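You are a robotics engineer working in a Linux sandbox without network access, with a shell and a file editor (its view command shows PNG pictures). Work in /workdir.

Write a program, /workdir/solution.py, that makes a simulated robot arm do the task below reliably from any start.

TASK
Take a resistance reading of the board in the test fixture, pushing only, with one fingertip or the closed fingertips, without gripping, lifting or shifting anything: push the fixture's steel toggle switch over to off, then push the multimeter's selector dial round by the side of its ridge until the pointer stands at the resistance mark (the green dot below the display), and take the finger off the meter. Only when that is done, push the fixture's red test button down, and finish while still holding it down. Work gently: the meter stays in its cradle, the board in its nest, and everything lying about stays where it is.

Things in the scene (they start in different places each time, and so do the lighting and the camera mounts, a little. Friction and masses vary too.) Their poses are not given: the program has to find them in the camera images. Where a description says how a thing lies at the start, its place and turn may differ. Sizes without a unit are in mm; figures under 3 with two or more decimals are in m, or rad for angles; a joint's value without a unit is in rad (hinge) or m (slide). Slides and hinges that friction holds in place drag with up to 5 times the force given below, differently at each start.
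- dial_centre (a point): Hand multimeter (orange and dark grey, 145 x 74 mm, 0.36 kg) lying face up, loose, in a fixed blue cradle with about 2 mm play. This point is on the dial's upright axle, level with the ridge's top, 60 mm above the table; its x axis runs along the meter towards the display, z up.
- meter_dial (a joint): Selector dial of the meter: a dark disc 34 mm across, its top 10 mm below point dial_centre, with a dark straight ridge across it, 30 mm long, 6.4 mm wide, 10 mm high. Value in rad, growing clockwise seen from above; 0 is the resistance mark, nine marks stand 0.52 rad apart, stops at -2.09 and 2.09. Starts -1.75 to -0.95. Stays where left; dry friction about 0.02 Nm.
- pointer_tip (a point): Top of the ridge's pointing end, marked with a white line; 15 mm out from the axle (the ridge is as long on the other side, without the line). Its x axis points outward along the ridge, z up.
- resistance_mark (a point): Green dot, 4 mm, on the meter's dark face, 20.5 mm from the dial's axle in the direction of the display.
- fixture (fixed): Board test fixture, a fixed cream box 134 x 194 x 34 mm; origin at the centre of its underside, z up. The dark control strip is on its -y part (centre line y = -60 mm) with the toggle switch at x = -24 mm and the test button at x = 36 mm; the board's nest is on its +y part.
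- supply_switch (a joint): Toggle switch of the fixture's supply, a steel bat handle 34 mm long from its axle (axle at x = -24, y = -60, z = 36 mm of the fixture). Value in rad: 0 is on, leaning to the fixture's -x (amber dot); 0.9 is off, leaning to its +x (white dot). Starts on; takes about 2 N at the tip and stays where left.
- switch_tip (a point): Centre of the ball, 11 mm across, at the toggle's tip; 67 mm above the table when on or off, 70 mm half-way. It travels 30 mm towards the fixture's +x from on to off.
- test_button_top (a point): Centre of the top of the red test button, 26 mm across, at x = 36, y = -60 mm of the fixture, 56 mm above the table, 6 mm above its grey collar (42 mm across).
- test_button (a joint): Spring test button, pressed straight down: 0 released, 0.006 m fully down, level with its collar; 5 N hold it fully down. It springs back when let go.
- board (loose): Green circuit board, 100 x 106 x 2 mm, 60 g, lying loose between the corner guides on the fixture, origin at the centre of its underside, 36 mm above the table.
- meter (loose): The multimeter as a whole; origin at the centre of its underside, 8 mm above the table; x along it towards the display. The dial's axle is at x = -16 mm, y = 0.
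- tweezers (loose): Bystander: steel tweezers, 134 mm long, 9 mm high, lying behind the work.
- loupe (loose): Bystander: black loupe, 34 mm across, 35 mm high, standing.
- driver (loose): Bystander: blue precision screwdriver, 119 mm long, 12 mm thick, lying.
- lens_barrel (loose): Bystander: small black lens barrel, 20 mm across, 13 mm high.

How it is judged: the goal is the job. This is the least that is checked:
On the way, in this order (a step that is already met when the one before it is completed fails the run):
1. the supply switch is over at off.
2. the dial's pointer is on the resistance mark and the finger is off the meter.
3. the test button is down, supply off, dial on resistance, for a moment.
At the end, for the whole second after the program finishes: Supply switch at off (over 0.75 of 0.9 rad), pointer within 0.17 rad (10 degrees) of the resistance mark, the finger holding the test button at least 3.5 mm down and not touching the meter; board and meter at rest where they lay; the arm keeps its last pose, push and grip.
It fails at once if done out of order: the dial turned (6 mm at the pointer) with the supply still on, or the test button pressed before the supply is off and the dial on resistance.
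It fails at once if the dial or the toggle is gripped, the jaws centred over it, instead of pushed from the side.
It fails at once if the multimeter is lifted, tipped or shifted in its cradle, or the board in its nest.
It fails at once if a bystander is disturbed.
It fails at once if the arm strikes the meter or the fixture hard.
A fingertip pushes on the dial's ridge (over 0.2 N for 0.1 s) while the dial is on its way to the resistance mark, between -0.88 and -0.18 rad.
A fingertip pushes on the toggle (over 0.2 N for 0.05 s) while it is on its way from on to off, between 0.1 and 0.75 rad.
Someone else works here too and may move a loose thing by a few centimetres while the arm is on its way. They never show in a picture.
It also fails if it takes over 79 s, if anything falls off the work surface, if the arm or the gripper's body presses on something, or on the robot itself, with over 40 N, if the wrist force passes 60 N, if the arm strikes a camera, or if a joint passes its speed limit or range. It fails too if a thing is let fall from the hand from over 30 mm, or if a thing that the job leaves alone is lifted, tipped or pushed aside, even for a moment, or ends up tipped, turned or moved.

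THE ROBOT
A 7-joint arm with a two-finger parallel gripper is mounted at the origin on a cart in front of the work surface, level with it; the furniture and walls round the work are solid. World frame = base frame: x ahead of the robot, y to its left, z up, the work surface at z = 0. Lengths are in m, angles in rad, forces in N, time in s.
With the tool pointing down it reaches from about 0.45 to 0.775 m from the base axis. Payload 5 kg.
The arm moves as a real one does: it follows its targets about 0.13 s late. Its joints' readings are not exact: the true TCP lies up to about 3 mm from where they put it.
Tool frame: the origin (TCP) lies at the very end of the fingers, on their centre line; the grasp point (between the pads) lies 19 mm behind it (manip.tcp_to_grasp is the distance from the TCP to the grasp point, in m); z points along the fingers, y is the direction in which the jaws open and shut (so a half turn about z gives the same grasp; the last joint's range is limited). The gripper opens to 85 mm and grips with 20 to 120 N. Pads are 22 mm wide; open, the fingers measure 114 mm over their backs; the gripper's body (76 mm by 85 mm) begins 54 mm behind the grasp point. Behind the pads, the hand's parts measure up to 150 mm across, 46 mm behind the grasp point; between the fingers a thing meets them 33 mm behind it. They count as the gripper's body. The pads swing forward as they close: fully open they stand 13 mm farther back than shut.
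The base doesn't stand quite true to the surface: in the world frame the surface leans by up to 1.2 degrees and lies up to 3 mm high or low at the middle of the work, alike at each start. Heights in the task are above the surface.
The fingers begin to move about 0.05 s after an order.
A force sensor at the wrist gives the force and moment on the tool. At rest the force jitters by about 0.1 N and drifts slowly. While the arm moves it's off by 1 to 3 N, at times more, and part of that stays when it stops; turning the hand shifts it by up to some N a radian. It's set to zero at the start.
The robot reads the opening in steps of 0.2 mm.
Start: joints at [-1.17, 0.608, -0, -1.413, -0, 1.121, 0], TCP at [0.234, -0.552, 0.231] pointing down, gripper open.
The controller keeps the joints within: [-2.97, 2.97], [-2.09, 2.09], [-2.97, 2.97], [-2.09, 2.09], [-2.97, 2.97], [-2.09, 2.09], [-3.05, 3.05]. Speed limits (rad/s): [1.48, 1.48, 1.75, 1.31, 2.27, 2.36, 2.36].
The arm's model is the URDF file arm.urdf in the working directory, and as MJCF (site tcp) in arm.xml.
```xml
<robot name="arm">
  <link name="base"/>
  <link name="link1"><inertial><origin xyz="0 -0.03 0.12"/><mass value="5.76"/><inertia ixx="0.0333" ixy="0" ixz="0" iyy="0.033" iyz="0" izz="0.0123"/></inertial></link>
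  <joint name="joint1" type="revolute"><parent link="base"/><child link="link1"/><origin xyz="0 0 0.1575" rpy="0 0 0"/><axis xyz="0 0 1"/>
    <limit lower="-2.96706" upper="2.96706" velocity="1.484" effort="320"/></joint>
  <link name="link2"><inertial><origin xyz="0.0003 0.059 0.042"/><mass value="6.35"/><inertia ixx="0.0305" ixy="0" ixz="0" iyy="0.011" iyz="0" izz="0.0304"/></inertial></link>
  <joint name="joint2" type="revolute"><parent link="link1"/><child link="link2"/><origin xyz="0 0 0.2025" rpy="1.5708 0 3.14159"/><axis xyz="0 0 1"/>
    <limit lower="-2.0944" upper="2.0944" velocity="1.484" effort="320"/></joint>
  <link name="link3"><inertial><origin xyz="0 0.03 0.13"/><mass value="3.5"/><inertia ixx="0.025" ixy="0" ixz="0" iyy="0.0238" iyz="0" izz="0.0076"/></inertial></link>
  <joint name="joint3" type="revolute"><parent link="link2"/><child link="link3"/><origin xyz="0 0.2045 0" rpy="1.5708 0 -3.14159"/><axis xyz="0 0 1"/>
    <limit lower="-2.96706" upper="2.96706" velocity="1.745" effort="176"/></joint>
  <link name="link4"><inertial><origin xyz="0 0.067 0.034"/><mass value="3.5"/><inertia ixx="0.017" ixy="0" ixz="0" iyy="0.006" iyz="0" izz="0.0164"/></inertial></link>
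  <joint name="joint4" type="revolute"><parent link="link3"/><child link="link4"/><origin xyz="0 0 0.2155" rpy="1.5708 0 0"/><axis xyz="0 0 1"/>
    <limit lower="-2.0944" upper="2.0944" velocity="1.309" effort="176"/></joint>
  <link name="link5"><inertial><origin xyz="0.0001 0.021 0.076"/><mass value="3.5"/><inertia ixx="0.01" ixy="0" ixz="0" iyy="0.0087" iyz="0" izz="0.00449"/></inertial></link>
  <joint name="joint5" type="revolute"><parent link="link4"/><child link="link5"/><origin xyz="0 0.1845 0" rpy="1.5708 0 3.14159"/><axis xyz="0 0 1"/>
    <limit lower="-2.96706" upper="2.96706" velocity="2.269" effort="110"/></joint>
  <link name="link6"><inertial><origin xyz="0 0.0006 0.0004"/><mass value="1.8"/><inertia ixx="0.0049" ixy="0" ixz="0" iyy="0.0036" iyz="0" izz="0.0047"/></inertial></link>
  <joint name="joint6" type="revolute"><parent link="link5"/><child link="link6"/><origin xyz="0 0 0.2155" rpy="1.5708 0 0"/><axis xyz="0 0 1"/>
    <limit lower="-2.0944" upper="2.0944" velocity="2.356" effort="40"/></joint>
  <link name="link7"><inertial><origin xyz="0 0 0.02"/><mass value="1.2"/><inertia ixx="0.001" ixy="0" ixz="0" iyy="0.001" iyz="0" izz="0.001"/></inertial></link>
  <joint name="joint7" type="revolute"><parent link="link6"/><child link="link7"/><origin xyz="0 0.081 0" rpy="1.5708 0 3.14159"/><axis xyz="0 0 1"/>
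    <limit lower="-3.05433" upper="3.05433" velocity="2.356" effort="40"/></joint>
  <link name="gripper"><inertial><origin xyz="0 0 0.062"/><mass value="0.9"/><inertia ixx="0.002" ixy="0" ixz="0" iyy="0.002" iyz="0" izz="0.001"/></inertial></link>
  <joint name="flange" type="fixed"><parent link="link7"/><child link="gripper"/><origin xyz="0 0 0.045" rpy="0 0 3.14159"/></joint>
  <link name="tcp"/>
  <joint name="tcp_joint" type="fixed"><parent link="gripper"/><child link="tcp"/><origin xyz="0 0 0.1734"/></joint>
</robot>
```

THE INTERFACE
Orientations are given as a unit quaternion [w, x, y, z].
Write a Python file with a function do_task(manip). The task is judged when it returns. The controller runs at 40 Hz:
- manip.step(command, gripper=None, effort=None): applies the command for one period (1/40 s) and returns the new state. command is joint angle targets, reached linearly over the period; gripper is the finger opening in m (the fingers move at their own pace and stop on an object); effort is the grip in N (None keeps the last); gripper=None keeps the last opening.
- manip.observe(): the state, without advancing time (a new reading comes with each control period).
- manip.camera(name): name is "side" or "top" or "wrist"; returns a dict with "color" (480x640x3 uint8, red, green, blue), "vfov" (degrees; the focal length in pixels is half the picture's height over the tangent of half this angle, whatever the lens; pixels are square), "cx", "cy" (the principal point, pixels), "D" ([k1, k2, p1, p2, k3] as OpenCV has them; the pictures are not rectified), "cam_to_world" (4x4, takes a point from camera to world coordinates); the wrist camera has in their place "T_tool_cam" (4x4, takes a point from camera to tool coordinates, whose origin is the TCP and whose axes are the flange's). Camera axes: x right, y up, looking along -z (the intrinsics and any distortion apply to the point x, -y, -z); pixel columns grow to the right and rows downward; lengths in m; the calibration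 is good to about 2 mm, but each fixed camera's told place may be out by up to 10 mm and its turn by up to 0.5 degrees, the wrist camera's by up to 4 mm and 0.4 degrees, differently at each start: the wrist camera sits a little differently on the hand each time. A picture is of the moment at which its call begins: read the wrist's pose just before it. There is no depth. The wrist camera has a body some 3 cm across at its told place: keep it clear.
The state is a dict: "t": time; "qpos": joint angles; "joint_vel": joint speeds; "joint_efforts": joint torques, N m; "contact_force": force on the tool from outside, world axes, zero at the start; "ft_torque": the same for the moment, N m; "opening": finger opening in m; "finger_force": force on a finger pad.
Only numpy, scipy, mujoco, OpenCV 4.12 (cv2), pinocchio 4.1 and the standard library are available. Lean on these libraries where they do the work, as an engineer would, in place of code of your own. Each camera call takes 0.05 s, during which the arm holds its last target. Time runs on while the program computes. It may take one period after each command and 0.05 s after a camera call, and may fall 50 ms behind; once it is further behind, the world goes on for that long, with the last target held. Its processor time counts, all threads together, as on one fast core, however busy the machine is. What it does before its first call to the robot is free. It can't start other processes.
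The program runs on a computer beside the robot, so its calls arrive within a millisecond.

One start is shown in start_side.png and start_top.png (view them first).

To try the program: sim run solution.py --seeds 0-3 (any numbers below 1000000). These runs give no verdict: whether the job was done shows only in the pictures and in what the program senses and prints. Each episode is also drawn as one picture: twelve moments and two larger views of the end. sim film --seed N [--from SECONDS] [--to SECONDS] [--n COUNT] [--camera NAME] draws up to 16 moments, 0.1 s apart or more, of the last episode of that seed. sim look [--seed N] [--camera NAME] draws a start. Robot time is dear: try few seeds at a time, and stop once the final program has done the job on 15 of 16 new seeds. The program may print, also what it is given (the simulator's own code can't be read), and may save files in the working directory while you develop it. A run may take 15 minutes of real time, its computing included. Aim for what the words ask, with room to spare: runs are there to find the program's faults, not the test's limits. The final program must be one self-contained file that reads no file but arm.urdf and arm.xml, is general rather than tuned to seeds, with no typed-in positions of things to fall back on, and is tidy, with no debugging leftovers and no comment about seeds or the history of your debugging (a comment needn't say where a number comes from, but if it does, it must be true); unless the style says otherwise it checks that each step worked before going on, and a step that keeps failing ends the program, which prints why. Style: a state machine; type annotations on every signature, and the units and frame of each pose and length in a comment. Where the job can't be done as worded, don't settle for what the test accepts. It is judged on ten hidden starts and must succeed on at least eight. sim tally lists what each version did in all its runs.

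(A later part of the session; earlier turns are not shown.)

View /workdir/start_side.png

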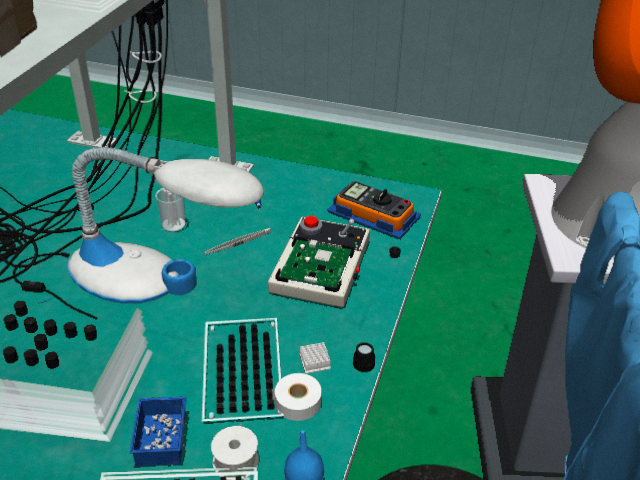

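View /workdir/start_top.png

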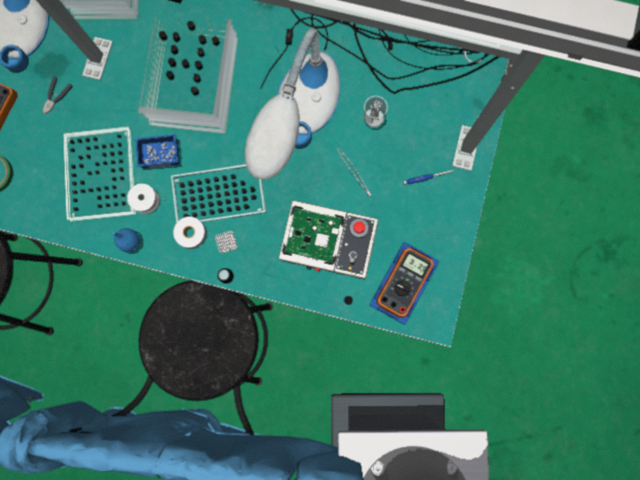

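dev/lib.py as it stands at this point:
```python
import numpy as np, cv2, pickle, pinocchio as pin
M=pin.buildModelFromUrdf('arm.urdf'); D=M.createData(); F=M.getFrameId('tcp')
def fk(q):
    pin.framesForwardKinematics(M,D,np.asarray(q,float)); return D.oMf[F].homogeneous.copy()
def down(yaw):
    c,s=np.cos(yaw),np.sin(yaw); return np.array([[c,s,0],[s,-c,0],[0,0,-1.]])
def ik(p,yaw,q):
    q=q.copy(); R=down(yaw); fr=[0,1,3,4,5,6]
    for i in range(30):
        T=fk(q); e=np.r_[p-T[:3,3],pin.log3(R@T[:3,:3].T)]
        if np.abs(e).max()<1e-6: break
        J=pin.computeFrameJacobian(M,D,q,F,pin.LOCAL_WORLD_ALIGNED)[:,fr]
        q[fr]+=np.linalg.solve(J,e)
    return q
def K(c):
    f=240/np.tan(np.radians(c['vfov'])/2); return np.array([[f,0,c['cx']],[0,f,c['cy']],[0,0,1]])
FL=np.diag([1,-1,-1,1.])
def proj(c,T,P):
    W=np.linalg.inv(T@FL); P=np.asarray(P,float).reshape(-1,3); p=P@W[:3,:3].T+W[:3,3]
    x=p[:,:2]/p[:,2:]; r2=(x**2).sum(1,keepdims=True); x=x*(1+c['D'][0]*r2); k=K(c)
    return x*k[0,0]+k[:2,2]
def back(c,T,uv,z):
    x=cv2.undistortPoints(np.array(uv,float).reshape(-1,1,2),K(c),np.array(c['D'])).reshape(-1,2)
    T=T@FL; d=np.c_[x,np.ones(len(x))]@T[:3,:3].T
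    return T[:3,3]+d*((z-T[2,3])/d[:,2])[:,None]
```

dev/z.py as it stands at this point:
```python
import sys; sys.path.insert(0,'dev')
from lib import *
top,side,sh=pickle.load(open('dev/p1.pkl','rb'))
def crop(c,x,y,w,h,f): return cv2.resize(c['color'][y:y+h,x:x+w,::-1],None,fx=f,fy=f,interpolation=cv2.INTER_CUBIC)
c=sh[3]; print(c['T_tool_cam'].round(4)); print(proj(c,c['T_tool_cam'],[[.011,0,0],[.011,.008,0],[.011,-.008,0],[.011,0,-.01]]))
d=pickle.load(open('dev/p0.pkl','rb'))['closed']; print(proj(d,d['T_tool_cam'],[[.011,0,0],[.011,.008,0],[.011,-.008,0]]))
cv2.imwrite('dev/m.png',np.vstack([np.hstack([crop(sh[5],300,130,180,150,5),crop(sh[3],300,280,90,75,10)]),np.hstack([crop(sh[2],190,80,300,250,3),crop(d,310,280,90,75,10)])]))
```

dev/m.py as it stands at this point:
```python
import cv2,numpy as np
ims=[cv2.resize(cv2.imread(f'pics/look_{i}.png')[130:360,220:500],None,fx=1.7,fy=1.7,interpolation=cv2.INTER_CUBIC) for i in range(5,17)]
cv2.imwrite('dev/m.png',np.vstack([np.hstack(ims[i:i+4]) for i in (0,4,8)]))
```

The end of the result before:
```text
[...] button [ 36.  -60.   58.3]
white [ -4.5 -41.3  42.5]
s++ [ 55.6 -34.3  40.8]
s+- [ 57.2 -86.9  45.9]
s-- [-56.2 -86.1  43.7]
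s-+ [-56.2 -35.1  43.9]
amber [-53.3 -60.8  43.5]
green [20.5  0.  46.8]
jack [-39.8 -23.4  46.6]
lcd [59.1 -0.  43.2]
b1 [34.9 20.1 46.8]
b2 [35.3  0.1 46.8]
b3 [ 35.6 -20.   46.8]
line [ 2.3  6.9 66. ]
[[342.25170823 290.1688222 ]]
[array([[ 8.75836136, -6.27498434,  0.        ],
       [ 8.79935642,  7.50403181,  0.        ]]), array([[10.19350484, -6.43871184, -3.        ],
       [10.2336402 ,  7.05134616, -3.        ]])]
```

```bash
cd /workdir; cat > solution.py <<'E'
"""Resistance reading: supply switch off, dial to the green dot, test button held down.

The top camera finds the fixture and the meter roughly. Wrist pictures of their markings and of
the fingertips then give both poses and the wrist camera's true mount in one least-squares fit.
All pushing is done with the jaws shut, watched by the wrist force sensor.

Units are m, rad, N and s; names ending in _px are pixels. Poses are 4x4 matrices. Frames:
  world    the robot's base frame, as the joint readings put it
  tool     origin at the TCP, z along the fingers, y across the jaws, x towards the wrist camera
  fixture  origin at the centre of its underside, x from "on" to "off", z up
  meter    origin on the dial's axle at table level, x towards the display, z up
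"""
from __future__ import annotations

from dataclasses import dataclass
from enum import Enum, auto
from typing import Any, Callable, Optional

import cv2
import numpy as np
import pinocchio as pin
from scipy.optimize import least_squares

Array = np.ndarray
Path = Callable[[float], tuple[Array, float]]  # progress 0..1 -> tool point (world, m), yaw (rad)
Guard = Callable[[Array], bool]  # force on the tool (world, N) -> whether to stop

RATE = 40.0  # Hz
TIME_LIMIT = 79.0  # s
MAX_TRIES = 3

# The hand (tool frame, m).
TCP = np.zeros(3)
TIP_EDGE = np.array([0.011, 0.0, 0.0])  # middle of the shut tips' edge that faces the camera
TIP_THICKNESS = 0.0138  # both pads together, along y
WRIST_LENGTH = 0.2994  # from the wrist's centre to the TCP
MIN_WRIST_RADIUS = 0.44  # from the base axis; any nearer and the elbow is at its limit

# The fixture (fixture frame, m and rad).
TOGGLE_AXLE = np.array([-0.024, -0.060, 0.036])
TOGGLE_LENGTH = 0.034
TOGGLE_OFF = 0.9
BALL_RADIUS = 0.0055
BUTTON_TOP = np.array([0.036, -0.060, 0.056])
BUTTON_TRAVEL = 0.006
STRIP_CENTRE = np.array([0.0, -0.060, 0.036])

# The meter (meter frame, m).
RIDGE_TOP = np.array([0.0, 0.0, 0.060])
RIDGE_HALF_WIDTH = 0.0032
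RIDGE_CORNER = 0.014  # from the axle to where the finger bears on the ridge

# How the job is done.
CLEAR_HEIGHT = 0.100  # m above the table: the fingertips pass over everything in the work area
TRAVEL_SPEED = 0.20  # m/s, mean
TURN_SPEED = 0.75  # rad/s, mean
CREEP_SPEED = 0.004  # m/s, mean, when feeling for a stop
BUMP_FORCE = 5.0  # N: more than this on a free move means something is in the way
PUSH_FORCE = 16.0  # N: more than this on a push means something is stuck
HOLD_FORCE = 6.5  # N on the test button
TOGGLE_OK = 0.82  # rad
DIAL_OK = 0.07  # rad
DIAL_PUSH_HEIGHT = 0.0535  # m above the table: fingertip between the disc and the ridge's top


class StepFailed(Exception):
    """A step did not work; the message says why."""


# ---------------------------------------------------------------------------------- geometry

def make_pose(position: Array, rotation: Array) -> Array:
    """Pose from a position (m) and a 3x3 rotation, both in the parent frame."""
    return pin.SE3(rotation, np.asarray(position, float)).homogeneous


def rot_z(angle: float) -> Array:
    """Rotation by an angle (rad) about z."""
    return pin.exp3(np.array([0.0, 0.0, angle]))


def apply(pose: Array, points: Array) -> Array:
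    """Points (m) taken from a pose's own frame to its parent frame."""
    return np.asarray(points) @ pose[:3, :3].T + pose[:3, 3]


def yaw_of(pose: Array) -> float:
    """Heading (rad) of a pose's x axis in its parent frame."""
    return float(np.arctan2(pose[1, 0], pose[0, 0]))


def nudged(pose: Array, change: Array) -> Array:
    """Pose shifted by change[:3] (m) and turned by change[3:] (rad), both in parent axes."""
    return make_pose(pose[:3, 3] + change[:3], pin.exp3(change[3:]) @ pose[:3, :3])


def wrap(angle: float) -> float:
    """An angle (rad) brought into -pi..pi."""
    return float((angle + np.pi) % (2 * np.pi) - np.pi)


def ball_centre(toggle: float, along: float = TOGGLE_LENGTH) -> Array:
    """Point (fixture frame, m) that far along the toggle's handle at a toggle value (rad)."""
    lean = toggle - TOGGLE_OFF / 2
    return TOGGLE_AXLE + along * np.array([np.sin(lean), 0.0, np.cos(lean)])


# ---------------------------------------------------------------------------- what things look like

def redness(image: Array) -> Array:
    return (image[..., 0] - image[..., 2]) / (image[..., 0] + image[..., 2] + 20)


def greenness(image: Array) -> Array:
    return (image[..., 1] - image[..., 0]) / (image[..., 1] + image[..., 0] + 20)


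def paleness(image: Array) -> Array:
    return np.log(image.min(axis=-1) + 20)


@dataclass(frozen=True)
class Patch:
    """A coloured area of a thing seen from above: centre and size in the thing's frame, m."""
    centre: tuple[float, float]
    size: tuple[float, float]
    colour: tuple[int, int, int]
    round: bool = False


@dataclass(frozen=True)
class Mark:
    """A small feature that stands out in one colour measure; thing's frame, m."""
    centre: tuple[float, float, float]
    radius: float  # of the disc with the same area
    measure: Callable[[Array], Array]


@dataclass(frozen=True)
class Thing:
    name: str
    face_height: float  # m above the table
    patches: tuple[Patch, ...]
    marks: tuple[Mark, ...]


FIXTURE = Thing(
    "fixture", 0.036,
    (Patch((0.0, 0.0), (0.134, 0.194), (225, 222, 210)),
     Patch((0.0, -0.060), (0.120, 0.060), (80, 80, 88)),
     Patch((0.0, 0.034), (0.100, 0.106), (55, 120, 70)),
     Patch((0.036, -0.060), (0.042, 0.042), (155, 155, 160), True),
     Patch((0.036, -0.060), (0.026, 0.026), (230, 75, 70), True)),
    (Mark((0.036, -0.060, 0.053), 0.0135, redness),  # test button
     Mark((-0.0045, -0.0413, 0.037), 0.003, paleness),  # white dot
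     Mark((-0.0533, -0.0605, 0.037), 0.003, redness),  # amber dot
     Mark((0.056, -0.0345, 0.037), 0.0025, paleness),  # the strip's four screws
     Mark((0.056, -0.0855, 0.037), 0.0025, paleness),
     Mark((-0.056, -0.0345, 0.037), 0.0025, paleness),
     Mark((-0.056, -0.0855, 0.037), 0.0025, paleness)))

METER = Thing(
    "meter", 0.041,
    (Patch((0.016, 0.0), (0.145, 0.074), (220, 135, 70)),
     Patch((0.016, 0.0), (0.135, 0.064), (90, 90, 90)),
     Patch((0.059, 0.0), (0.030, 0.050), (195, 205, 180)),
     Patch((0.0353, 0.020), (0.0065, 0.013), (160, 160, 160)),
     Patch((0.0353, 0.0), (0.0065, 0.013), (160, 160, 160)),
     Patch((0.0353, -0.020), (0.0065, 0.013), (160, 160, 160)),
     Patch((0.0, 0.0), (0.034, 0.034), (60, 58, 56), True),
     Patch((-0.0398, -0.0234), (0.012, 0.012), (190, 75, 75), True)),
    (Mark((0.0205, 0.0, 0.0408), 0.002, greenness),  # resistance mark
     Mark((-0.0398, -0.0234, 0.0408), 0.006, redness),  # red socket
     Mark((0.0353, 0.020, 0.0408), 0.0052, paleness),  # the three keys below the display
     Mark((0.0353, 0.0, 0.0408), 0.0052, paleness),
     Mark((0.0353, -0.020, 0.0408), 0.0052, paleness)))


# ------------------------------------------------------------------------------------ vision

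@dataclass
class Picture:
    image: Array  # float32 RGB
    focal_px: float
    centre_px: Array
    distortion: Array
    carrier: Array  # pose in the world of what carries the camera: the tool, or the world itself
    mount: Array  # camera pose on its carrier

    def project(self, points: Array, mount: Optional[Array] = None) -> Array:
        """Pixels of world points (m, shape ...x3), optionally with another camera mount."""
        camera = self.carrier @ (self.mount if mount is None else mount)
        local = (np.asarray(points) - camera[:3, 3]) @ camera[:3, :3] * (1, -1, -1)
        x, y = local[..., 0] / local[..., 2], local[..., 1] / local[..., 2]
        k1, k2, p1, p2, k3 = self.distortion
        r2 = x * x + y * y
        radial = 1 + r2 * (k1 + r2 * (k2 + r2 * k3))
        bent = (x * radial + 2 * p1 * x * y + p2 * (r2 + 2 * x * x),
                y * radial + 2 * p2 * x * y + p1 * (r2 + 2 * y * y))
        return np.stack(bent, axis=-1) * self.focal_px + self.centre_px

    def sample(self, points: Array) -> Array:
        """Colours at a 2-D array of world points (m); mid-grey outside the picture."""
        return cv2.remap(self.image, self.project(points).astype(np.float32), None,
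                         cv2.INTER_LINEAR, borderValue=(110, 110, 110))


@dataclass
class Sighting:
    """The marks of one thing found in one wrist picture."""
    picture: Picture
    points: Array  # thing's frame, m
    pixels: Array


def flat_grid(centre: Array, half: float, cell: float) -> Array:
    """Square of points (m) round a centre at its height; columns run along x, rows along y."""
    steps = cell * np.arange(-round(half / cell), round(half / cell) + 1)
    x, y = np.meshgrid(steps, steps)
    return np.asarray(centre) + np.dstack([x, y, np.zeros_like(x)])


def draw_thing(thing: Thing, centre: Array, yaw: float, half: float, cell: float) -> Array:
    """Zero-mean top view of a thing at a yaw (rad), round a point of it (thing's frame, m)."""
    points = (flat_grid(np.zeros(3), half, cell) @ rot_z(yaw) + centre)[..., :2]
    drawing = np.zeros((*points.shape[:2], 3), np.float32)
    for patch in thing.patches:
        x, y = np.moveaxis(2 * np.abs(points - patch.centre) / patch.size, -1, 0)
        drawing[(np.hypot(x, y) if patch.round else np.maximum(x, y)) <= 1] = patch.colour
    drawn = drawing.any(axis=-1)
    drawing[drawn] -= drawing[drawn].mean(axis=0)
    return drawing


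def match_thing(picture: Picture, thing: Thing, focus: Array, near: Array, span: float,
                yaws: Array, half: float, cell: float) -> tuple[Array, float]:
    """Best level pose (world) of a thing, and its correlation, by template matching.

    The thing's point `focus` (its frame, m) is sought within `span` (m) of `near` (world, m) at
    the given yaws (rad); the template reaches `half` (m) from it in cells of `cell` (m).
    """
    grid = flat_grid(near, span + half, cell)
    view = picture.sample(grid)
    best_score, best_pose = -1.0, np.eye(4)
    for yaw in yaws:
        drawing = draw_thing(thing, focus, yaw, half, cell)
        _, score, _, (col, row) = cv2.minMaxLoc(cv2.matchTemplate(view, drawing, cv2.TM_CCOEFF_NORMED))
        if score > best_score:
            spot = grid[row + len(drawing) // 2, col + len(drawing) // 2]
            best_score, best_pose = score, make_pose(spot - rot_z(yaw) @ focus, rot_z(yaw))
    return best_pose, best_score


def find_in_workspace(picture: Picture, thing: Thing) -> Array:
    """Rough pose (world) of a thing anywhere in front of the arm, from a fixed camera."""
    focus = np.array([*thing.patches[0].centre, thing.face_height])
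    half = np.hypot(*thing.patches[0].size) / 2
    mid_reach = np.array([0.61, 0.0, thing.face_height])  # world, m
    pose, _ = match_thing(picture, thing, focus, mid_reach, 0.33, np.radians(np.arange(-180, 180, 8)), half, 0.005)
    pose, score = match_thing(picture, thing, focus, apply(pose, focus), 0.012,
                              yaw_of(pose) + np.radians(np.arange(-8, 9, 2)), half, 0.002)
    if score < 0.3:
        raise StepFailed(f"the top camera does not show the {thing.name} (match {score:.2f})")
    return pose


def find_mark(picture: Picture, pose: Array, mark: Mark, slack: float) -> Optional[Array]:
    """Pixel of a mark within `slack` (m) of where the thing's pose (world) puts it, or None."""
    cell = max(mark.radius / 30, 0.0002)
    grid = apply(pose, flat_grid(np.array(mark.centre), 1.5 * mark.radius + slack, cell))
    corners_px = picture.project(grid[::len(grid) - 1, ::len(grid) - 1]).reshape(-1, 2)
    if (corners_px < 0).any() or (corners_px > picture.image.shape[1::-1]).any():
        return None
    value = cv2.GaussianBlur(mark.measure(picture.sample(grid)), (0, 0), 1.0)
    low, high = np.percentile(value, (10, 99.5))
    middle = (len(grid) - 1) / 2
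    found = []
    for level in np.linspace(0.25, 0.8, 8):
        mask = (value > low + level * (high - low)).astype(np.uint8)
        for outline in cv2.findContours(mask, cv2.RETR_EXTERNAL, cv2.CHAIN_APPROX_NONE)[0]:
            m = cv2.moments(outline)
            size = np.sqrt(m["m00"] / np.pi) * cell / mark.radius
            if not 0.8 < size < 1.2 or m["m00"] < 0.92 * cv2.contourArea(cv2.convexHull(outline)):
                continue
            offset = (np.array([m["m10"], m["m01"]]) / m["m00"] - middle) * cell
            if np.hypot(*offset) < slack:
                found.append((abs(size - 1), *offset))
    if not found:
        return None
    _, dx, dy = min(found)
    return picture.project(apply(pose, np.add(mark.centre, (dx, dy, 0.0))))


def sight(picture: Picture, thing: Thing, pose: Array, slack: float) -> Sighting:
    """All the marks of a thing that are found near where its pose (world) puts them."""
    found = [(mark.centre, find_mark(picture, pose, mark, slack)) for mark in thing.marks]
    found = [pair for pair in found if pair[1] is not None]
    if len(found) < 3:
        raise StepFailed(f"only {len(found)} marks of the {thing.name} are visible")
    return Sighting(picture, *map(np.array, zip(*found)))


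def find_tip_edge(pictures: list[Picture]) -> Array:
    """Pixel of TIP_EDGE: the shut tips are what is never green, whatever passes behind them."""
    zoom, reach_px = 4, 45
    first = pictures[0]
    ends_px = first.project(apply(first.carrier, TIP_EDGE + np.outer((-0.5, 0.5), (0, TIP_THICKNESS, 0))))
    width = zoom * np.linalg.norm(ends_px[1] - ends_px[0])
    left, top = np.round(ends_px.mean(axis=0)).astype(int) - reach_px
    green = np.max([greenness(p.image[top:top + 2 * reach_px, left:left + 2 * reach_px]) for p in pictures], axis=0)
    green = cv2.resize(green, None, fx=zoom, fy=zoom, interpolation=cv2.INTER_LINEAR)
    _, labels = cv2.connectedComponents((green < np.median(green[:10 * zoom]) / 2).astype(np.uint8))
    finger = labels == labels[-1, labels.shape[1] // 2]
    edge_row = int(np.argmax(finger.sum(axis=1) > width / 2))
    rows = np.arange(2 * zoom, 9 * zoom)
    band = finger[np.minimum(edge_row + rows, len(finger) - 1)]
    if edge_row == 0 or np.abs(band.sum(axis=1) / width - 1.05).max() > 0.2:
        raise StepFailed("the fingertips do not stand out in the wrist pictures")
    edge_col = np.polyfit(rows, [np.flatnonzero(row).mean() for row in band], 1)[1]
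    return np.array([left + (edge_col + 0.5) / zoom - 0.5, top + edge_row / zoom - 0.5])


def misfit(sighting: Sighting, pose: Array, mount: Optional[Array] = None) -> Array:
    """Reprojection errors (pixels) of a sighting for a pose (world) and camera mount (tool)."""
    return (sighting.picture.project(apply(pose, sighting.points), mount) - sighting.pixels).ravel()


def robust_fit(errors_px: Callable[[Array], Array], spread: Array) -> Array:
    """Parameters that explain the pixel errors, each expected within about `spread` of zero."""
    noise_px = 0.3

    def residuals(scaled: Array) -> Array:
        errors = errors_px(scaled * spread) / noise_px
        return np.r_[errors / (1 + (errors / 2) ** 2) ** 0.25, scaled]

    change = least_squares(residuals, np.zeros(len(spread)), method="lm", xtol=1e-4).x * spread
    typical_px = np.median(np.abs(errors_px(change)))
    if typical_px > 1.0:
        raise StepFailed(f"the pictures disagree by {typical_px:.1f} pixels")
    return change


def track(picture: Picture, thing: Thing, pose: Array) -> Array:
    """A thing's pose (world) brought up to date for a small slide or turn on the table."""
    sighting = sight(picture, thing, pose, 0.005)
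    spread = np.array([0.005, 0.005, 0.0002, 0.002, 0.002, 0.05])  # m, rad
    return nudged(pose, robust_fit(lambda change: misfit(sighting, nudged(pose, change)), spread))


def read_toggle(picture: Picture, fixture: Array) -> float:
    """Toggle value (rad): where a pale handle and ball stand out most from what is beside them."""
    values = np.linspace(-0.1, TOGGLE_OFF + 0.1, 111)
    camera = apply(np.linalg.inv(fixture), (picture.carrier @ picture.mount)[:3, 3])
    turns = np.linspace(-2.2, 2.2, 23)[:, None]
    shaft = np.linspace(0.012, 0.026, 12)
    inside, outside = [], []
    for value in values:
        ball = ball_centre(value)
        ray = (ball - camera) / np.linalg.norm(ball - camera)
        side = np.cross(ray, ball - TOGGLE_AXLE)
        side /= np.linalg.norm(side)
        rim = np.cos(turns) * np.cross(side, ray) + np.sin(turns) * side
        axis = np.array([ball_centre(value, along) for along in shaft])
        inside.append(np.vstack([ball + 0.0047 * rim, axis + 0.0018 * side, axis - 0.0018 * side]))
        outside.append(np.vstack([ball + 0.0063 * rim, axis + 0.0038 * side, axis - 0.0038 * side]))
    step = (paleness(picture.sample(apply(fixture, np.array(inside))))
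            - paleness(picture.sample(apply(fixture, np.array(outside)))))
    score = np.clip(np.abs(step), 0, 0.5).mean(axis=1)
    if score.max() < 0.2:
        raise StepFailed("the toggle's handle is not visible")
    return float(values[score > 0.97 * score.max()].mean())


def read_dial(picture: Picture, meter: Array) -> float:
    """Dial value (rad, clockwise from the resistance mark) from the ridge's white line."""
    cell = 0.0002
    grid = flat_grid(RIDGE_TOP, 0.016, cell)
    value = cv2.GaussianBlur(paleness(picture.sample(apply(meter, grid))), (0, 0), 1.0)
    inner = np.hypot(grid[..., 0], grid[..., 1]) < 0.011
    level = (np.median(value[inner]) + np.percentile(value[inner], 98)) / 2
    _, labels = cv2.connectedComponents((value > level).astype(np.uint8))
    counts = np.bincount(labels[inner], minlength=2)
    line = grid[labels == 1 + counts[1:].argmax()][:, :2]
    if len(line) * cell ** 2 > 1e-5:
        centre = line.mean(axis=0)
        variances, axes = np.linalg.eigh(np.cov(line.T))
        along = axes[:, 1] * np.sign(axes[:, 1] @ centre)
        if variances[1] > 6 * variances[0] and along @ centre > 0.004 and abs(axes[:, 0] @ centre) < 0.002:
            return float(-np.arctan2(along[1], along[0]))
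    raise StepFailed("the dial's white line is not visible")


# --------------------------------------------------------------------------------------- arm

class Arm:
    """Moves the shut fingertips along smooth paths, pointing down."""

    def __init__(self, manip: Any) -> None:
        self.manip = manip
        self.model = pin.buildModelFromUrdf("arm.urdf")
        self.data = self.model.createData()
        self.frame = self.model.getFrameId("tcp")
        self.state = manip.observe()
        self.target = np.array(self.state["qpos"])  # joint angles last commanded, rad
        self.zero = np.zeros(3)  # force reading (world, N) with nothing touched

    def pose(self, joints: Optional[Array] = None) -> Array:
        """Tool pose (world) at the given joint angles (rad), by default the measured ones."""
        pin.framesForwardKinematics(self.model, self.data, self.state["qpos"] if joints is None else joints)
        return self.data.oMf[self.frame].homogeneous.copy()

    def solve(self, point: Array, yaw: float, tool_point: Array, joints: Array) -> Array:
        """Joint angles (rad) near `joints` that put a tool point (tool, m) at a point (world, m).

        Close to the base the hand leans outwards, which keeps the elbow within its range.
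        """
        rotation = rot_z(yaw) @ np.diag([1.0, -1.0, -1.0])
        upright = point - rotation @ tool_point
        radius = np.hypot(*upright[:2])
        lean = np.arcsin(max(0.0, MIN_WRIST_RADIUS - radius) / WRIST_LENGTH)
        rotation = pin.exp3(lean * np.array([-upright[1], upright[0], 0.0]) / radius) @ rotation
        position = point - rotation @ tool_point
        joints, moving = joints.copy(), [0, 1, 3, 4, 5, 6]
        for _ in range(20):
            now = self.pose(joints)
            error = np.r_[position - now[:3, 3], pin.log3(rotation @ now[:3, :3].T)]
            if np.abs(error).max() < 1e-6:
                if (np.abs(joints) < self.model.upperPositionLimit - 0.02).all():
                    return joints
                break
            jacobian = pin.computeFrameJacobian(self.model, self.data, joints, self.frame, pin.LOCAL_WORLD_ALIGNED)
            joints[moving] += np.linalg.solve(jacobian[:, moving], error)
        raise StepFailed(f"the point {np.round(point, 3)} is out of reach")

    def step(self) -> Array:
        """Send the target for one period; returns the force on the tool (world, N)."""
        self.state = self.manip.step(self.target, gripper=0.0)
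        return self.state["contact_force"] - self.zero

    def rest(self, duration: float) -> Array:
        """Stand still for a time (s); returns the force (world, N) towards its end."""
        return np.mean([self.step() for _ in range(round(duration * RATE))][-4:], axis=0)

    def tare(self) -> None:
        self.zero = self.zero + self.rest(0.3)

    def follow(self, path: Path, duration: float, tool_point: Array, guard: Guard) -> bool:
        """Take a tool point (tool, m) along a path in a time (s); False if the guard stopped it."""
        count = max(int(duration * RATE), 8)
        for progress in (1 - np.cos(np.pi * np.arange(1, count + 1) / count)) / 2:
            joints = self.solve(*path(progress), tool_point, self.target)
            if (np.abs(joints - self.target) * RATE > 0.8 * self.model.velocityLimit).any():
                raise StepFailed("the move would be too fast for a joint")
            self.target = joints
            if guard(self.step()):
                self.target = np.array(self.state["qpos"])
                return False
        return True

    def line(self, point: Array, yaw: float, tool_point: Array, speed: float, guard: Guard) -> bool:
        """Take a tool point (tool, m) straight to a point (world, m) and yaw (rad) at a speed (m/s)."""
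        now = self.pose(self.target)
        start, start_yaw = apply(now, tool_point), yaw_of(now)
        turn = wrap(yaw) - start_yaw
        duration = max(np.linalg.norm(point - start) / speed, abs(turn) / TURN_SPEED, 0.4)
        return self.follow(lambda u: (start + u * (point - start), start_yaw + u * turn), duration, tool_point, guard)

    def travel(self, point: Array, yaw: float, tool_point: Array = TCP) -> None:
        """Move through free space to a point (world, m) and yaw (rad)."""
        now = apply(self.pose(self.target), tool_point)
        speed = min(TRAVEL_SPEED, 0.6 * np.sqrt(np.linalg.norm(point - now) / 2) + 1e-6)
        self.zero = self.state["contact_force"]
        if not self.line(point, yaw, tool_point, speed, force_over(PUSH_FORCE)):
            raise StepFailed("the hand met something on its way")

    def lower(self, point: Array, yaw: float, tool_point: Array) -> None:
        """Bring a tool point (tool, m) down from above to a free point (world, m), feeling its way."""
        self.travel(point + (0, 0, 0.025), yaw, tool_point)
        self.tare()
        if not self.line(point, yaw, tool_point, 0.02, force_over(BUMP_FORCE)):
            raise StepFailed("the fingertips met something on their way down")
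        self.tare()

    def rise(self, height: float) -> None:
        """Lift the TCP straight up to a height (world, m), if it is lower."""
        now = self.pose(self.target)
        if now[2, 3] < height - 0.002:
            self.line(np.r_[now[:2, 3], height], yaw_of(now), TCP, 0.06, force_over(np.inf))

    def picture(self, name: str) -> Picture:
        """A picture taken at rest, with the camera's told mount."""
        self.rest(0.35)
        tool = self.pose()
        shot = self.manip.camera(name)
        carrier, mount = (tool, shot["T_tool_cam"]) if name == "wrist" else (np.eye(4), shot["cam_to_world"])
        focal_px = len(shot["color"]) / 2 / np.tan(np.radians(shot["vfov"]) / 2)
        return Picture(shot["color"].astype(np.float32), focal_px, np.array([shot["cx"], shot["cy"]]),
                       np.array(shot["D"]), carrier, np.array(mount))


def force_over(limit: float) -> Guard:
    """Guard that trips when the force passes a limit (N)."""
    return lambda force: bool(np.linalg.norm(force) > limit)


# ------------------------------------------------------------------------------ state machine

class State(Enum):
    LOCATE = auto()
    SURVEY = auto()
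    PUSH_TOGGLE = auto()
    CHECK_TOGGLE = auto()
    CHECK_DIAL = auto()
    PUSH_DIAL = auto()
    PRESS_BUTTON = auto()
    DONE = auto()


class Job:
    """One method for each state; each returns the next state or raises StepFailed."""

    def __init__(self, manip: Any) -> None:
        self.arm = Arm(manip)
        self.fixture = np.eye(4)  # pose in the world
        self.meter = np.eye(4)  # pose in the world
        self.mount: Optional[Array] = None  # fitted pose of the wrist camera in the tool frame
        self.backdrops: list[Picture] = []  # wrist pictures with the jaws shut
        self.toggle = 0.0  # rad, as last read
        self.dial = 0.0  # rad, as last read
        self.tries = dict.fromkeys(State, 0)

    def run(self) -> None:
        # For each state: what it does, and where to take up again when it fails.
        states = {
            State.LOCATE: (self.locate, State.LOCATE),
            State.SURVEY: (self.survey, State.SURVEY),
            State.PUSH_TOGGLE: (self.push_toggle, State.CHECK_TOGGLE),
            State.CHECK_TOGGLE: (self.check_toggle, State.CHECK_TOGGLE),
            State.CHECK_DIAL: (self.check_dial, State.CHECK_DIAL),
            State.PUSH_DIAL: (self.push_dial, State.CHECK_DIAL),
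            State.PRESS_BUTTON: (self.press_button, State.PRESS_BUTTON),
        }
        state = State.LOCATE
        while state is not State.DONE:
            if self.tries[state] >= MAX_TRIES:
                print(f"Giving up: {state.name} has not worked in {MAX_TRIES} tries.")
                return
            if self.arm.state["t"] > TIME_LIMIT - 6:
                print(f"Giving up: no time is left for {state.name}.")
                return
            action, fallback = states[state]
            try:
                state = action()
            except StepFailed as reason:
                print(f"{state.name} failed: {reason}.")
                self.tries[state] += 1
                self.arm.rise(CLEAR_HEIGHT)
                state = fallback
        print(f"Done after {self.arm.state['t']:.1f} s.")

    def look(self) -> Picture:
        """A wrist picture, with the fitted camera mount once there is one."""
        picture = self.arm.picture("wrist")
        if self.mount is not None:
            picture.mount = self.mount
        return picture

    def look_at(self, pose: Array, focus: Array, turn: float, ahead: float) -> Picture:
        """Wrist picture with a thing's point (its frame, m) `ahead` (m) of the fingertips.

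        The hand is turned by `turn` (rad) from the thing's pose (world).
        """
        spot = np.r_[focus[:2], CLEAR_HEIGHT] - rot_z(turn) @ (ahead, 0.0, 0.0)
        self.arm.travel(apply(pose, spot), yaw_of(pose) + turn)
        return self.look()

    @staticmethod
    def refind(picture: Picture, thing: Thing, pose: Array, focus: Array) -> Array:
        """Pose (world) of a thing that may be a few centimetres from where it was thought to be."""
        focus = np.r_[focus[:2], thing.face_height]
        found = pose
        for span, turns, cell in ((0.06, np.arange(-24, 25, 4), 0.003), (0.006, np.arange(-3, 4, 1.5), 0.001)):
            found, score = match_thing(picture, thing, focus, apply(found, focus), span,
                                       yaw_of(found) + np.radians(turns), 0.07, cell)
        if score < 0.3:
            raise StepFailed(f"the wrist camera does not show the {thing.name} (match {score:.2f})")
        return make_pose(found[:3, 3], rot_z(yaw_of(found) - yaw_of(pose)) @ pose[:3, :3])

    def locate(self) -> State:
        """Find the fixture and the meter from above while the jaws shut."""
        top = self.arm.picture("top")
        self.fixture = find_in_workspace(top, FIXTURE)
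        self.meter = find_in_workspace(top, METER)
        self.arm.rest(0.5)
        if self.arm.state["opening"] > 0.002:
            raise StepFailed("the jaws have not shut")
        self.backdrops.append(self.look())
        halfway = (self.arm.pose()[:2, 3] + self.meter[:2, 3]) / 2
        self.arm.travel(np.r_[halfway, 2 * CLEAR_HEIGHT], yaw_of(self.meter) - np.pi / 2)
        self.backdrops.append(self.look())
        return State.SURVEY

    def survey(self) -> State:
        """Fit both things' poses and the wrist camera's mount to views a quarter turn apart."""
        extra = 0.012 * self.tries[State.SURVEY]  # m: a new try looks from a little farther off
        things, poses = (METER, FIXTURE), [self.meter, self.fixture]
        views = ((0, RIDGE_TOP, -np.pi / 2, 0.025), (1, STRIP_CENTRE, -np.pi / 2, 0.025), (1, STRIP_CENTRE, 0.0, 0.050))
        sightings = []
        for index, focus, turn, ahead in views:
            picture = self.look_at(poses[index], focus, turn, ahead + extra)
            self.backdrops.append(picture)
            poses[index] = self.refind(picture, things[index], poses[index], focus)
            sightings.append((index, sight(picture, things[index], poses[index], 0.005)))
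        tip_px = find_tip_edge(self.backdrops)

        def errors_px(change: Array) -> Array:
            mount = nudged(picture.mount, change[12:])
            errors = [misfit(s, nudged(poses[i], change[6 * i:6 * i + 6]), mount) for i, s in sightings]
            return np.concatenate(errors + [picture.project(apply(picture.carrier, TIP_EDGE), mount) - tip_px])

        pose_spread = [0.02, 0.02, 0.01, 0.012, 0.012, 0.1]  # m, rad
        mount_spread = [0.004] * 3 + [0.005] * 3  # m, rad
        change = robust_fit(errors_px, np.array(2 * pose_spread + mount_spread))
        self.meter, self.fixture = nudged(poses[0], change[:6]), nudged(poses[1], change[6:12])
        self.mount = nudged(picture.mount, change[12:])
        return State.PUSH_TOGGLE

    def push_toggle(self) -> State:
        """Push the toggle's ball over with the edge of one fingertip, until it meets its stop."""
        self.tries[State.PUSH_TOGGLE] += 0
        arm, yaw = self.arm, yaw_of(self.fixture)
        contact = TIP_EDGE + (0.0, TIP_THICKNESS / 4, -0.005)  # tool frame, m
        forward = self.fixture[:3, 0]

        def behind_ball(value: float) -> Array:
            return apply(self.fixture, ball_centre(value) - (BALL_RADIUS, 0.0, 0.0))

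        start, end = self.toggle - 0.18, TOGGLE_OFF - 0.07
        arm.travel(np.r_[behind_ball(start)[:2], self.fixture[2, 3] + CLEAR_HEIGHT], yaw, contact)
        arm.lower(behind_ball(start), yaw, contact)
        if not arm.follow(lambda u: (behind_ball(start + u * (end - start)), yaw), 3.0, contact, force_over(PUSH_FORCE)):
            raise StepFailed("the toggle is stuck")
        drag = -arm.rest(0.15) @ forward
        arm.line(behind_ball(TOGGLE_OFF) + 0.0015 * forward, yaw, contact, CREEP_SPEED,
                 lambda force: -force @ forward > drag + 3.0)
        arm.line(behind_ball(TOGGLE_OFF) - 0.005 * forward, yaw, contact, 0.02, force_over(np.inf))
        arm.rise(self.fixture[2, 3] + CLEAR_HEIGHT)
        return State.CHECK_TOGGLE

    def check_toggle(self) -> State:
        """Read the toggle from the side."""
        picture = self.look_at(self.fixture, TOGGLE_AXLE, -np.pi / 2, 0.015 + 0.012 * self.tries[State.CHECK_TOGGLE])
        self.fixture = track(picture, FIXTURE, self.fixture)
        self.toggle = read_toggle(picture, self.fixture)
        print(f"Toggle at {self.toggle:.2f} rad.")
        if self.toggle > TOGGLE_OK:
            return State.CHECK_DIAL
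        self.tries[State.PUSH_TOGGLE] += 1
        return State.PUSH_TOGGLE

    def check_dial(self) -> State:
        """Find the meter afresh, as it may have been moved, and read its dial."""
        picture = self.look_at(self.meter, RIDGE_TOP, -np.pi / 2, 0.020 + 0.012 * self.tries[State.CHECK_DIAL])
        self.meter = track(picture, METER, self.refind(picture, METER, self.meter, RIDGE_TOP))
        self.dial = read_dial(picture, self.meter)
        print(f"Dial at {self.dial:.2f} rad.")
        return State.PRESS_BUTTON if abs(self.dial) < DIAL_OK else State.PUSH_DIAL

    def dial_contact(self, value: float, sense: float, gap: float = 0.0) -> tuple[Array, float]:
        """Where the finger bears on the ridge (world, m) and the hand's yaw (rad) at a dial value (rad).

        Clockwise (sense 1) it pushes the pointing end, back (sense -1) the other end. The hand is
        skewed so that it bears on the ridge's very end, where the least force is needed.
        """
        local = np.array([sense * RIDGE_CORNER, RIDGE_HALF_WIDTH + gap, DIAL_PUSH_HEIGHT])
        return apply(self.meter, rot_z(-value) @ local), yaw_of(self.meter) - value - np.pi / 2 - sense * 0.1

    def push_dial(self) -> State:
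        """Push the ridge round, the hand turning with it, and close in on the mark by sight."""
        arm, sense = self.arm, -np.sign(self.dial)
        contact = TIP_EDGE - (0.0, 0.0, 0.0) + (0.0, sense * 0.0028, 0.0)  # tool frame, m
        point, yaw = self.dial_contact(self.dial, sense, 0.004)
        arm.travel(np.r_[point[:2], self.meter[2, 3] + CLEAR_HEIGHT - 0.015], yaw, contact)
        picture = self.look()
        self.meter = track(picture, METER, self.meter)
        at = self.dial = read_dial(picture, self.meter)
        arm.lower(*self.dial_contact(at, sense, 0.004), contact)
        arm.line(*self.dial_contact(at, sense), contact, 0.006, force_over(PUSH_FORCE))
        for _ in range(5):
            left = -sense * self.dial
            if left < 0.02:
                break
            start, turn = at, sense * (left - 0.25 if left > 0.4 else left)
            if not arm.follow(lambda u: self.dial_contact(start + u * turn, sense), 0.5 + abs(turn) / 0.35,
                              contact, force_over(PUSH_FORCE)):
                raise StepFailed("the dial is stuck")
            at += turn
            picture = self.look()
            self.dial = read_dial(picture, track(picture, METER, self.meter))
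        arm.line(*self.dial_contact(at, sense, 0.004), contact, 0.008, force_over(np.inf))
        arm.rise(self.meter[2, 3] + CLEAR_HEIGHT)
        self.tries[State.PUSH_DIAL] += 1
        return State.CHECK_DIAL

    def press_button(self) -> State:
        """Press the test button down to its stop and keep it there."""
        arm, yaw = self.arm, yaw_of(self.fixture) - np.pi / 2
        self.fixture = track(self.look_at(self.fixture, BUTTON_TOP, -np.pi / 2, 0.015), FIXTURE, self.fixture)
        top, up = apply(self.fixture, BUTTON_TOP), self.fixture[:3, 2]
        arm.lower(top + 0.003 * up, yaw, TCP)
        arm.line(top - (BUTTON_TRAVEL + 0.003) * up, yaw, TCP, CREEP_SPEED, lambda force: force @ up > HOLD_FORCE)
        force = arm.rest(0.5) @ up
        depth = (top - arm.pose()[:3, 3]) @ up
        print(f"Button held {1000 * depth:.1f} mm down with {force:.1f} N.")
        if depth < 0.004 or force < 4.0:
            raise StepFailed("the button is not down")
        return State.DONE


def do_task(manip: Any) -> None:
    cv2.setNumThreads(1)
    Job(manip).run()
E
cat > dev/wrap.py <<'E'

# ---- development logging
import pickle, os, time, zlib
def do_task(manip):
    cv2.setNumThreads(1)
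    log=dict(steps=[],shots=[],events=[])
    class M:
        def observe(s): return manip.observe()
        def step(s,*a,**k):
            r=manip.step(*a,**k); log['steps'].append(np.r_[r['t'],r['qpos'],r['contact_force'],a[0],r['ft_torque'],r['opening']]); return r
        def camera(s,n):
            o=manip.observe(); c=dict(manip.camera(n)); c['q']=o['qpos']; c['t']=o['t']; c['name']=n; log['shots'].append(c); return c
    job=Job(M()); g=globals()
    def spy(name,fmt):
        f=g[name]
        def w(*a,**k):
            r=f(*a,**k); t=job.arm.state['t']; s=fmt(r,a)
            if s: print(f'  [{t:.1f}] {name}',s)
            log['events'].append((t,name,r if name!='sight' else (a[1].name,r.points,r.pixels,len(log['shots'])-1))); return r
        g[name]=w
    P=lambda T:f"{(T[:3,3]*1e3).round(1)} yaw {np.degrees(yaw_of(T)):.1f} tilt {np.degrees(T[:2,2]).round(1)}"
    spy('match_thing',lambda r,a:f"{a[1].name} {r[1]:.2f}" if a[5].size<10 else '')
    spy('sight',lambda r,a:f"{a[1].name} {len(r.points)}")
    spy('track',lambda r,a:a[1].name+' '+P(r)); spy('read_dial',lambda r,a:f'{r:.3f}'); spy('find_tip_edge',lambda r,a:str(r.round(1)))
    spy('robust_fit',lambda r,a:(f"err {np.median(np.abs(a[0](r))):.2f}/{np.abs(a[0](r)).max():.2f} mount {(r[12:]*1e3).round(1)}" if len(r)>6 else ''))
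    for n in 'locate survey push_toggle check_toggle check_dial push_dial press_button'.split():
        def mk(n,f):
            def w():
                log['events'].append((job.arm.state['t'],'state',n)); r=f()
                if n=='survey': print('  fix',P(job.fixture),'meter',P(job.meter))
                return r
            return w
        setattr(job,n,mk(n,getattr(job,n)))
    try: job.run()
    finally:
        log.update(fixture=job.fixture,meter=job.meter,mount=job.mount)
        k=zlib.crc32(log['shots'][0]['color'].tobytes())%100000; print('log',k)
        pickle.dump(log,open(f'dev/logs/{k}.pkl','wb'))
E
mkdir -p dev/logs
cat > dev/t1.py <<'E'
import sys,time; sys.path[:0]=['.','dev']
from lib import *
import solution as S
top,side,sh=pickle.load(open('dev/p1.pkl','rb'))
def pic(c,img=None):
    w='T_tool_cam' in c
    return S.Picture((c['color'] if img is None else img).astype('f4'),K(c)[0,0],np.array([c['cx'],c['cy']]),np.array(c['D']),fk(c['q']) if w else np.eye(4),c['T_tool_cam'] if w else c['cam_to_world'])
if __name__=='__main__':
  cv2.setNumThreads(1)
  for i in range(5,17):
    p=pic(top,cv2.imread(f'pics/look_{i}.png')[...,::-1]); t=time.time()
    f=S.find_in_workspace(p,S.FIXTURE); m=S.find_in_workspace(p,S.METER)
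    print(S.apply(f,S.BUTTON_TOP).round(3),round(np.degrees(S.yaw_of(f))),m[:3,3].round(3),round(np.degrees(S.yaw_of(m))),round(time.time()-t,2))
  p=pic(top); f=S.find_in_workspace(p,S.FIXTURE); m=S.find_in_workspace(p,S.METER)
  for j,th,T,fo in ((1,S.FIXTURE,f,S.STRIP_CENTRE),(2,S.FIXTURE,f,S.STRIP_CENTRE),(3,S.METER,m,S.RIDGE_TOP),(5,S.METER,m,S.RIDGE_TOP)):
    p=pic(sh[j]); t=time.time(); T=S.Job.refind(p,th,T,fo); s=S.sight(p,th,T,.005); print(time.time()-t,S.misfit(s,T).round(1),s.points.tolist())
    T[2,3]+=.006
    T=S.track(p,th,T); print(S.read_dial(p,T) if th is S.METER else S.read_toggle(p,T))
  print(S.find_tip_edge([pic(c) for c in sh]))
E
python dev/t1.py
```

```text
[0.489 0.097 0.056] -18 [ 0.527 -0.046  0.   ] -2 0.85
[0.553 0.083 0.056] -30 [ 0.662 -0.096  0.   ] -16 0.77
[0.564 0.163 0.056] 8 [0.544 0.02  0.   ] -6 0.84
[0.542 0.181 0.056] -4 [ 0.494 -0.024  0.   ] 6 0.73
[0.565 0.149 0.056] -8 [0.457 0.002 0.   ] 16 0.68
[0.562 0.085 0.056] -10 [ 0.557 -0.067  0.   ] -16 0.82
[0.528 0.174 0.056] -18 [ 0.465 -0.016  0.   ] -16 0.73
[0.555 0.11  0.056] -14 [ 0.482 -0.048  0.   ] -18 0.92
[0.52  0.177 0.056] -12 [0.458 0.019 0.   ] 16 0.68
[0.587 0.191 0.056] -2 [ 0.672 -0.047  0.   ] -44 0.83
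[0.538 0.089 0.056] -20 [ 0.437 -0.011  0.   ] -16 0.89
[0.53  0.069 0.056] -6 [ 0.522 -0.046  0.   ] -6 0.9
0.15252208709716797 [-0.1 -0.2  1.8 -1.2  1.3  0.7 -1.1  0.1  2.6 -4.7] [[0.036, -0.06, 0.053], [-0.0045, -0.0413, 0.037], [0.056, -0.0345, 0.037], [0.056, -0.0855, 0.037], [-0.056, -0.0345, 0.037]]
-0.020000000000000004
0.16136670112609863 [ 0.9 -0.2 -0.4 -1.4 -4.  -1.6  1.  -0.4  0.8  2.1 -4.  -2.5 -5.6 -0.3] [[0.036, -0.06, 0.053], [-0.0045, -0.0413, 0.037], [-0.0533, -0.0605, 0.037], [0.056, -0.0345, 0.037], [0.056, -0.0855, 0.037], [-0.056, -0.0345, 0.037], [-0.056, -0.0855, 0.037]]
-0.0050000000000000044
0.14867210388183594 [-2.4 -0.8 -6.2 -1.  -1.8 -2.  -1.3 -0.9 -1.   0.6] [[0.0205, 0.0, 0.0408], [-0.0398, -0.0234, 0.0408], [0.0353, 0.02, 0.0408], [0.0353, 0.0, 0.0408], [0.0353, -0.02, 0.0408]]
-1.3268352593343682
0.15259456634521484 [-2.  -3.1 -0.6 -7.1 -1.  -2.3 -2.5 -2.1 -4.3 -2.1] [[0.0205, 0.0, 0.0408], [-0.0398, -0.0234, 0.0408], [0.0353, 0.02, 0.0408], [0.0353, 0.0, 0.0408], [0.0353, -0.02, 0.0408]]
-1.3254762341587858
[343.38748632 295.25      ]
```

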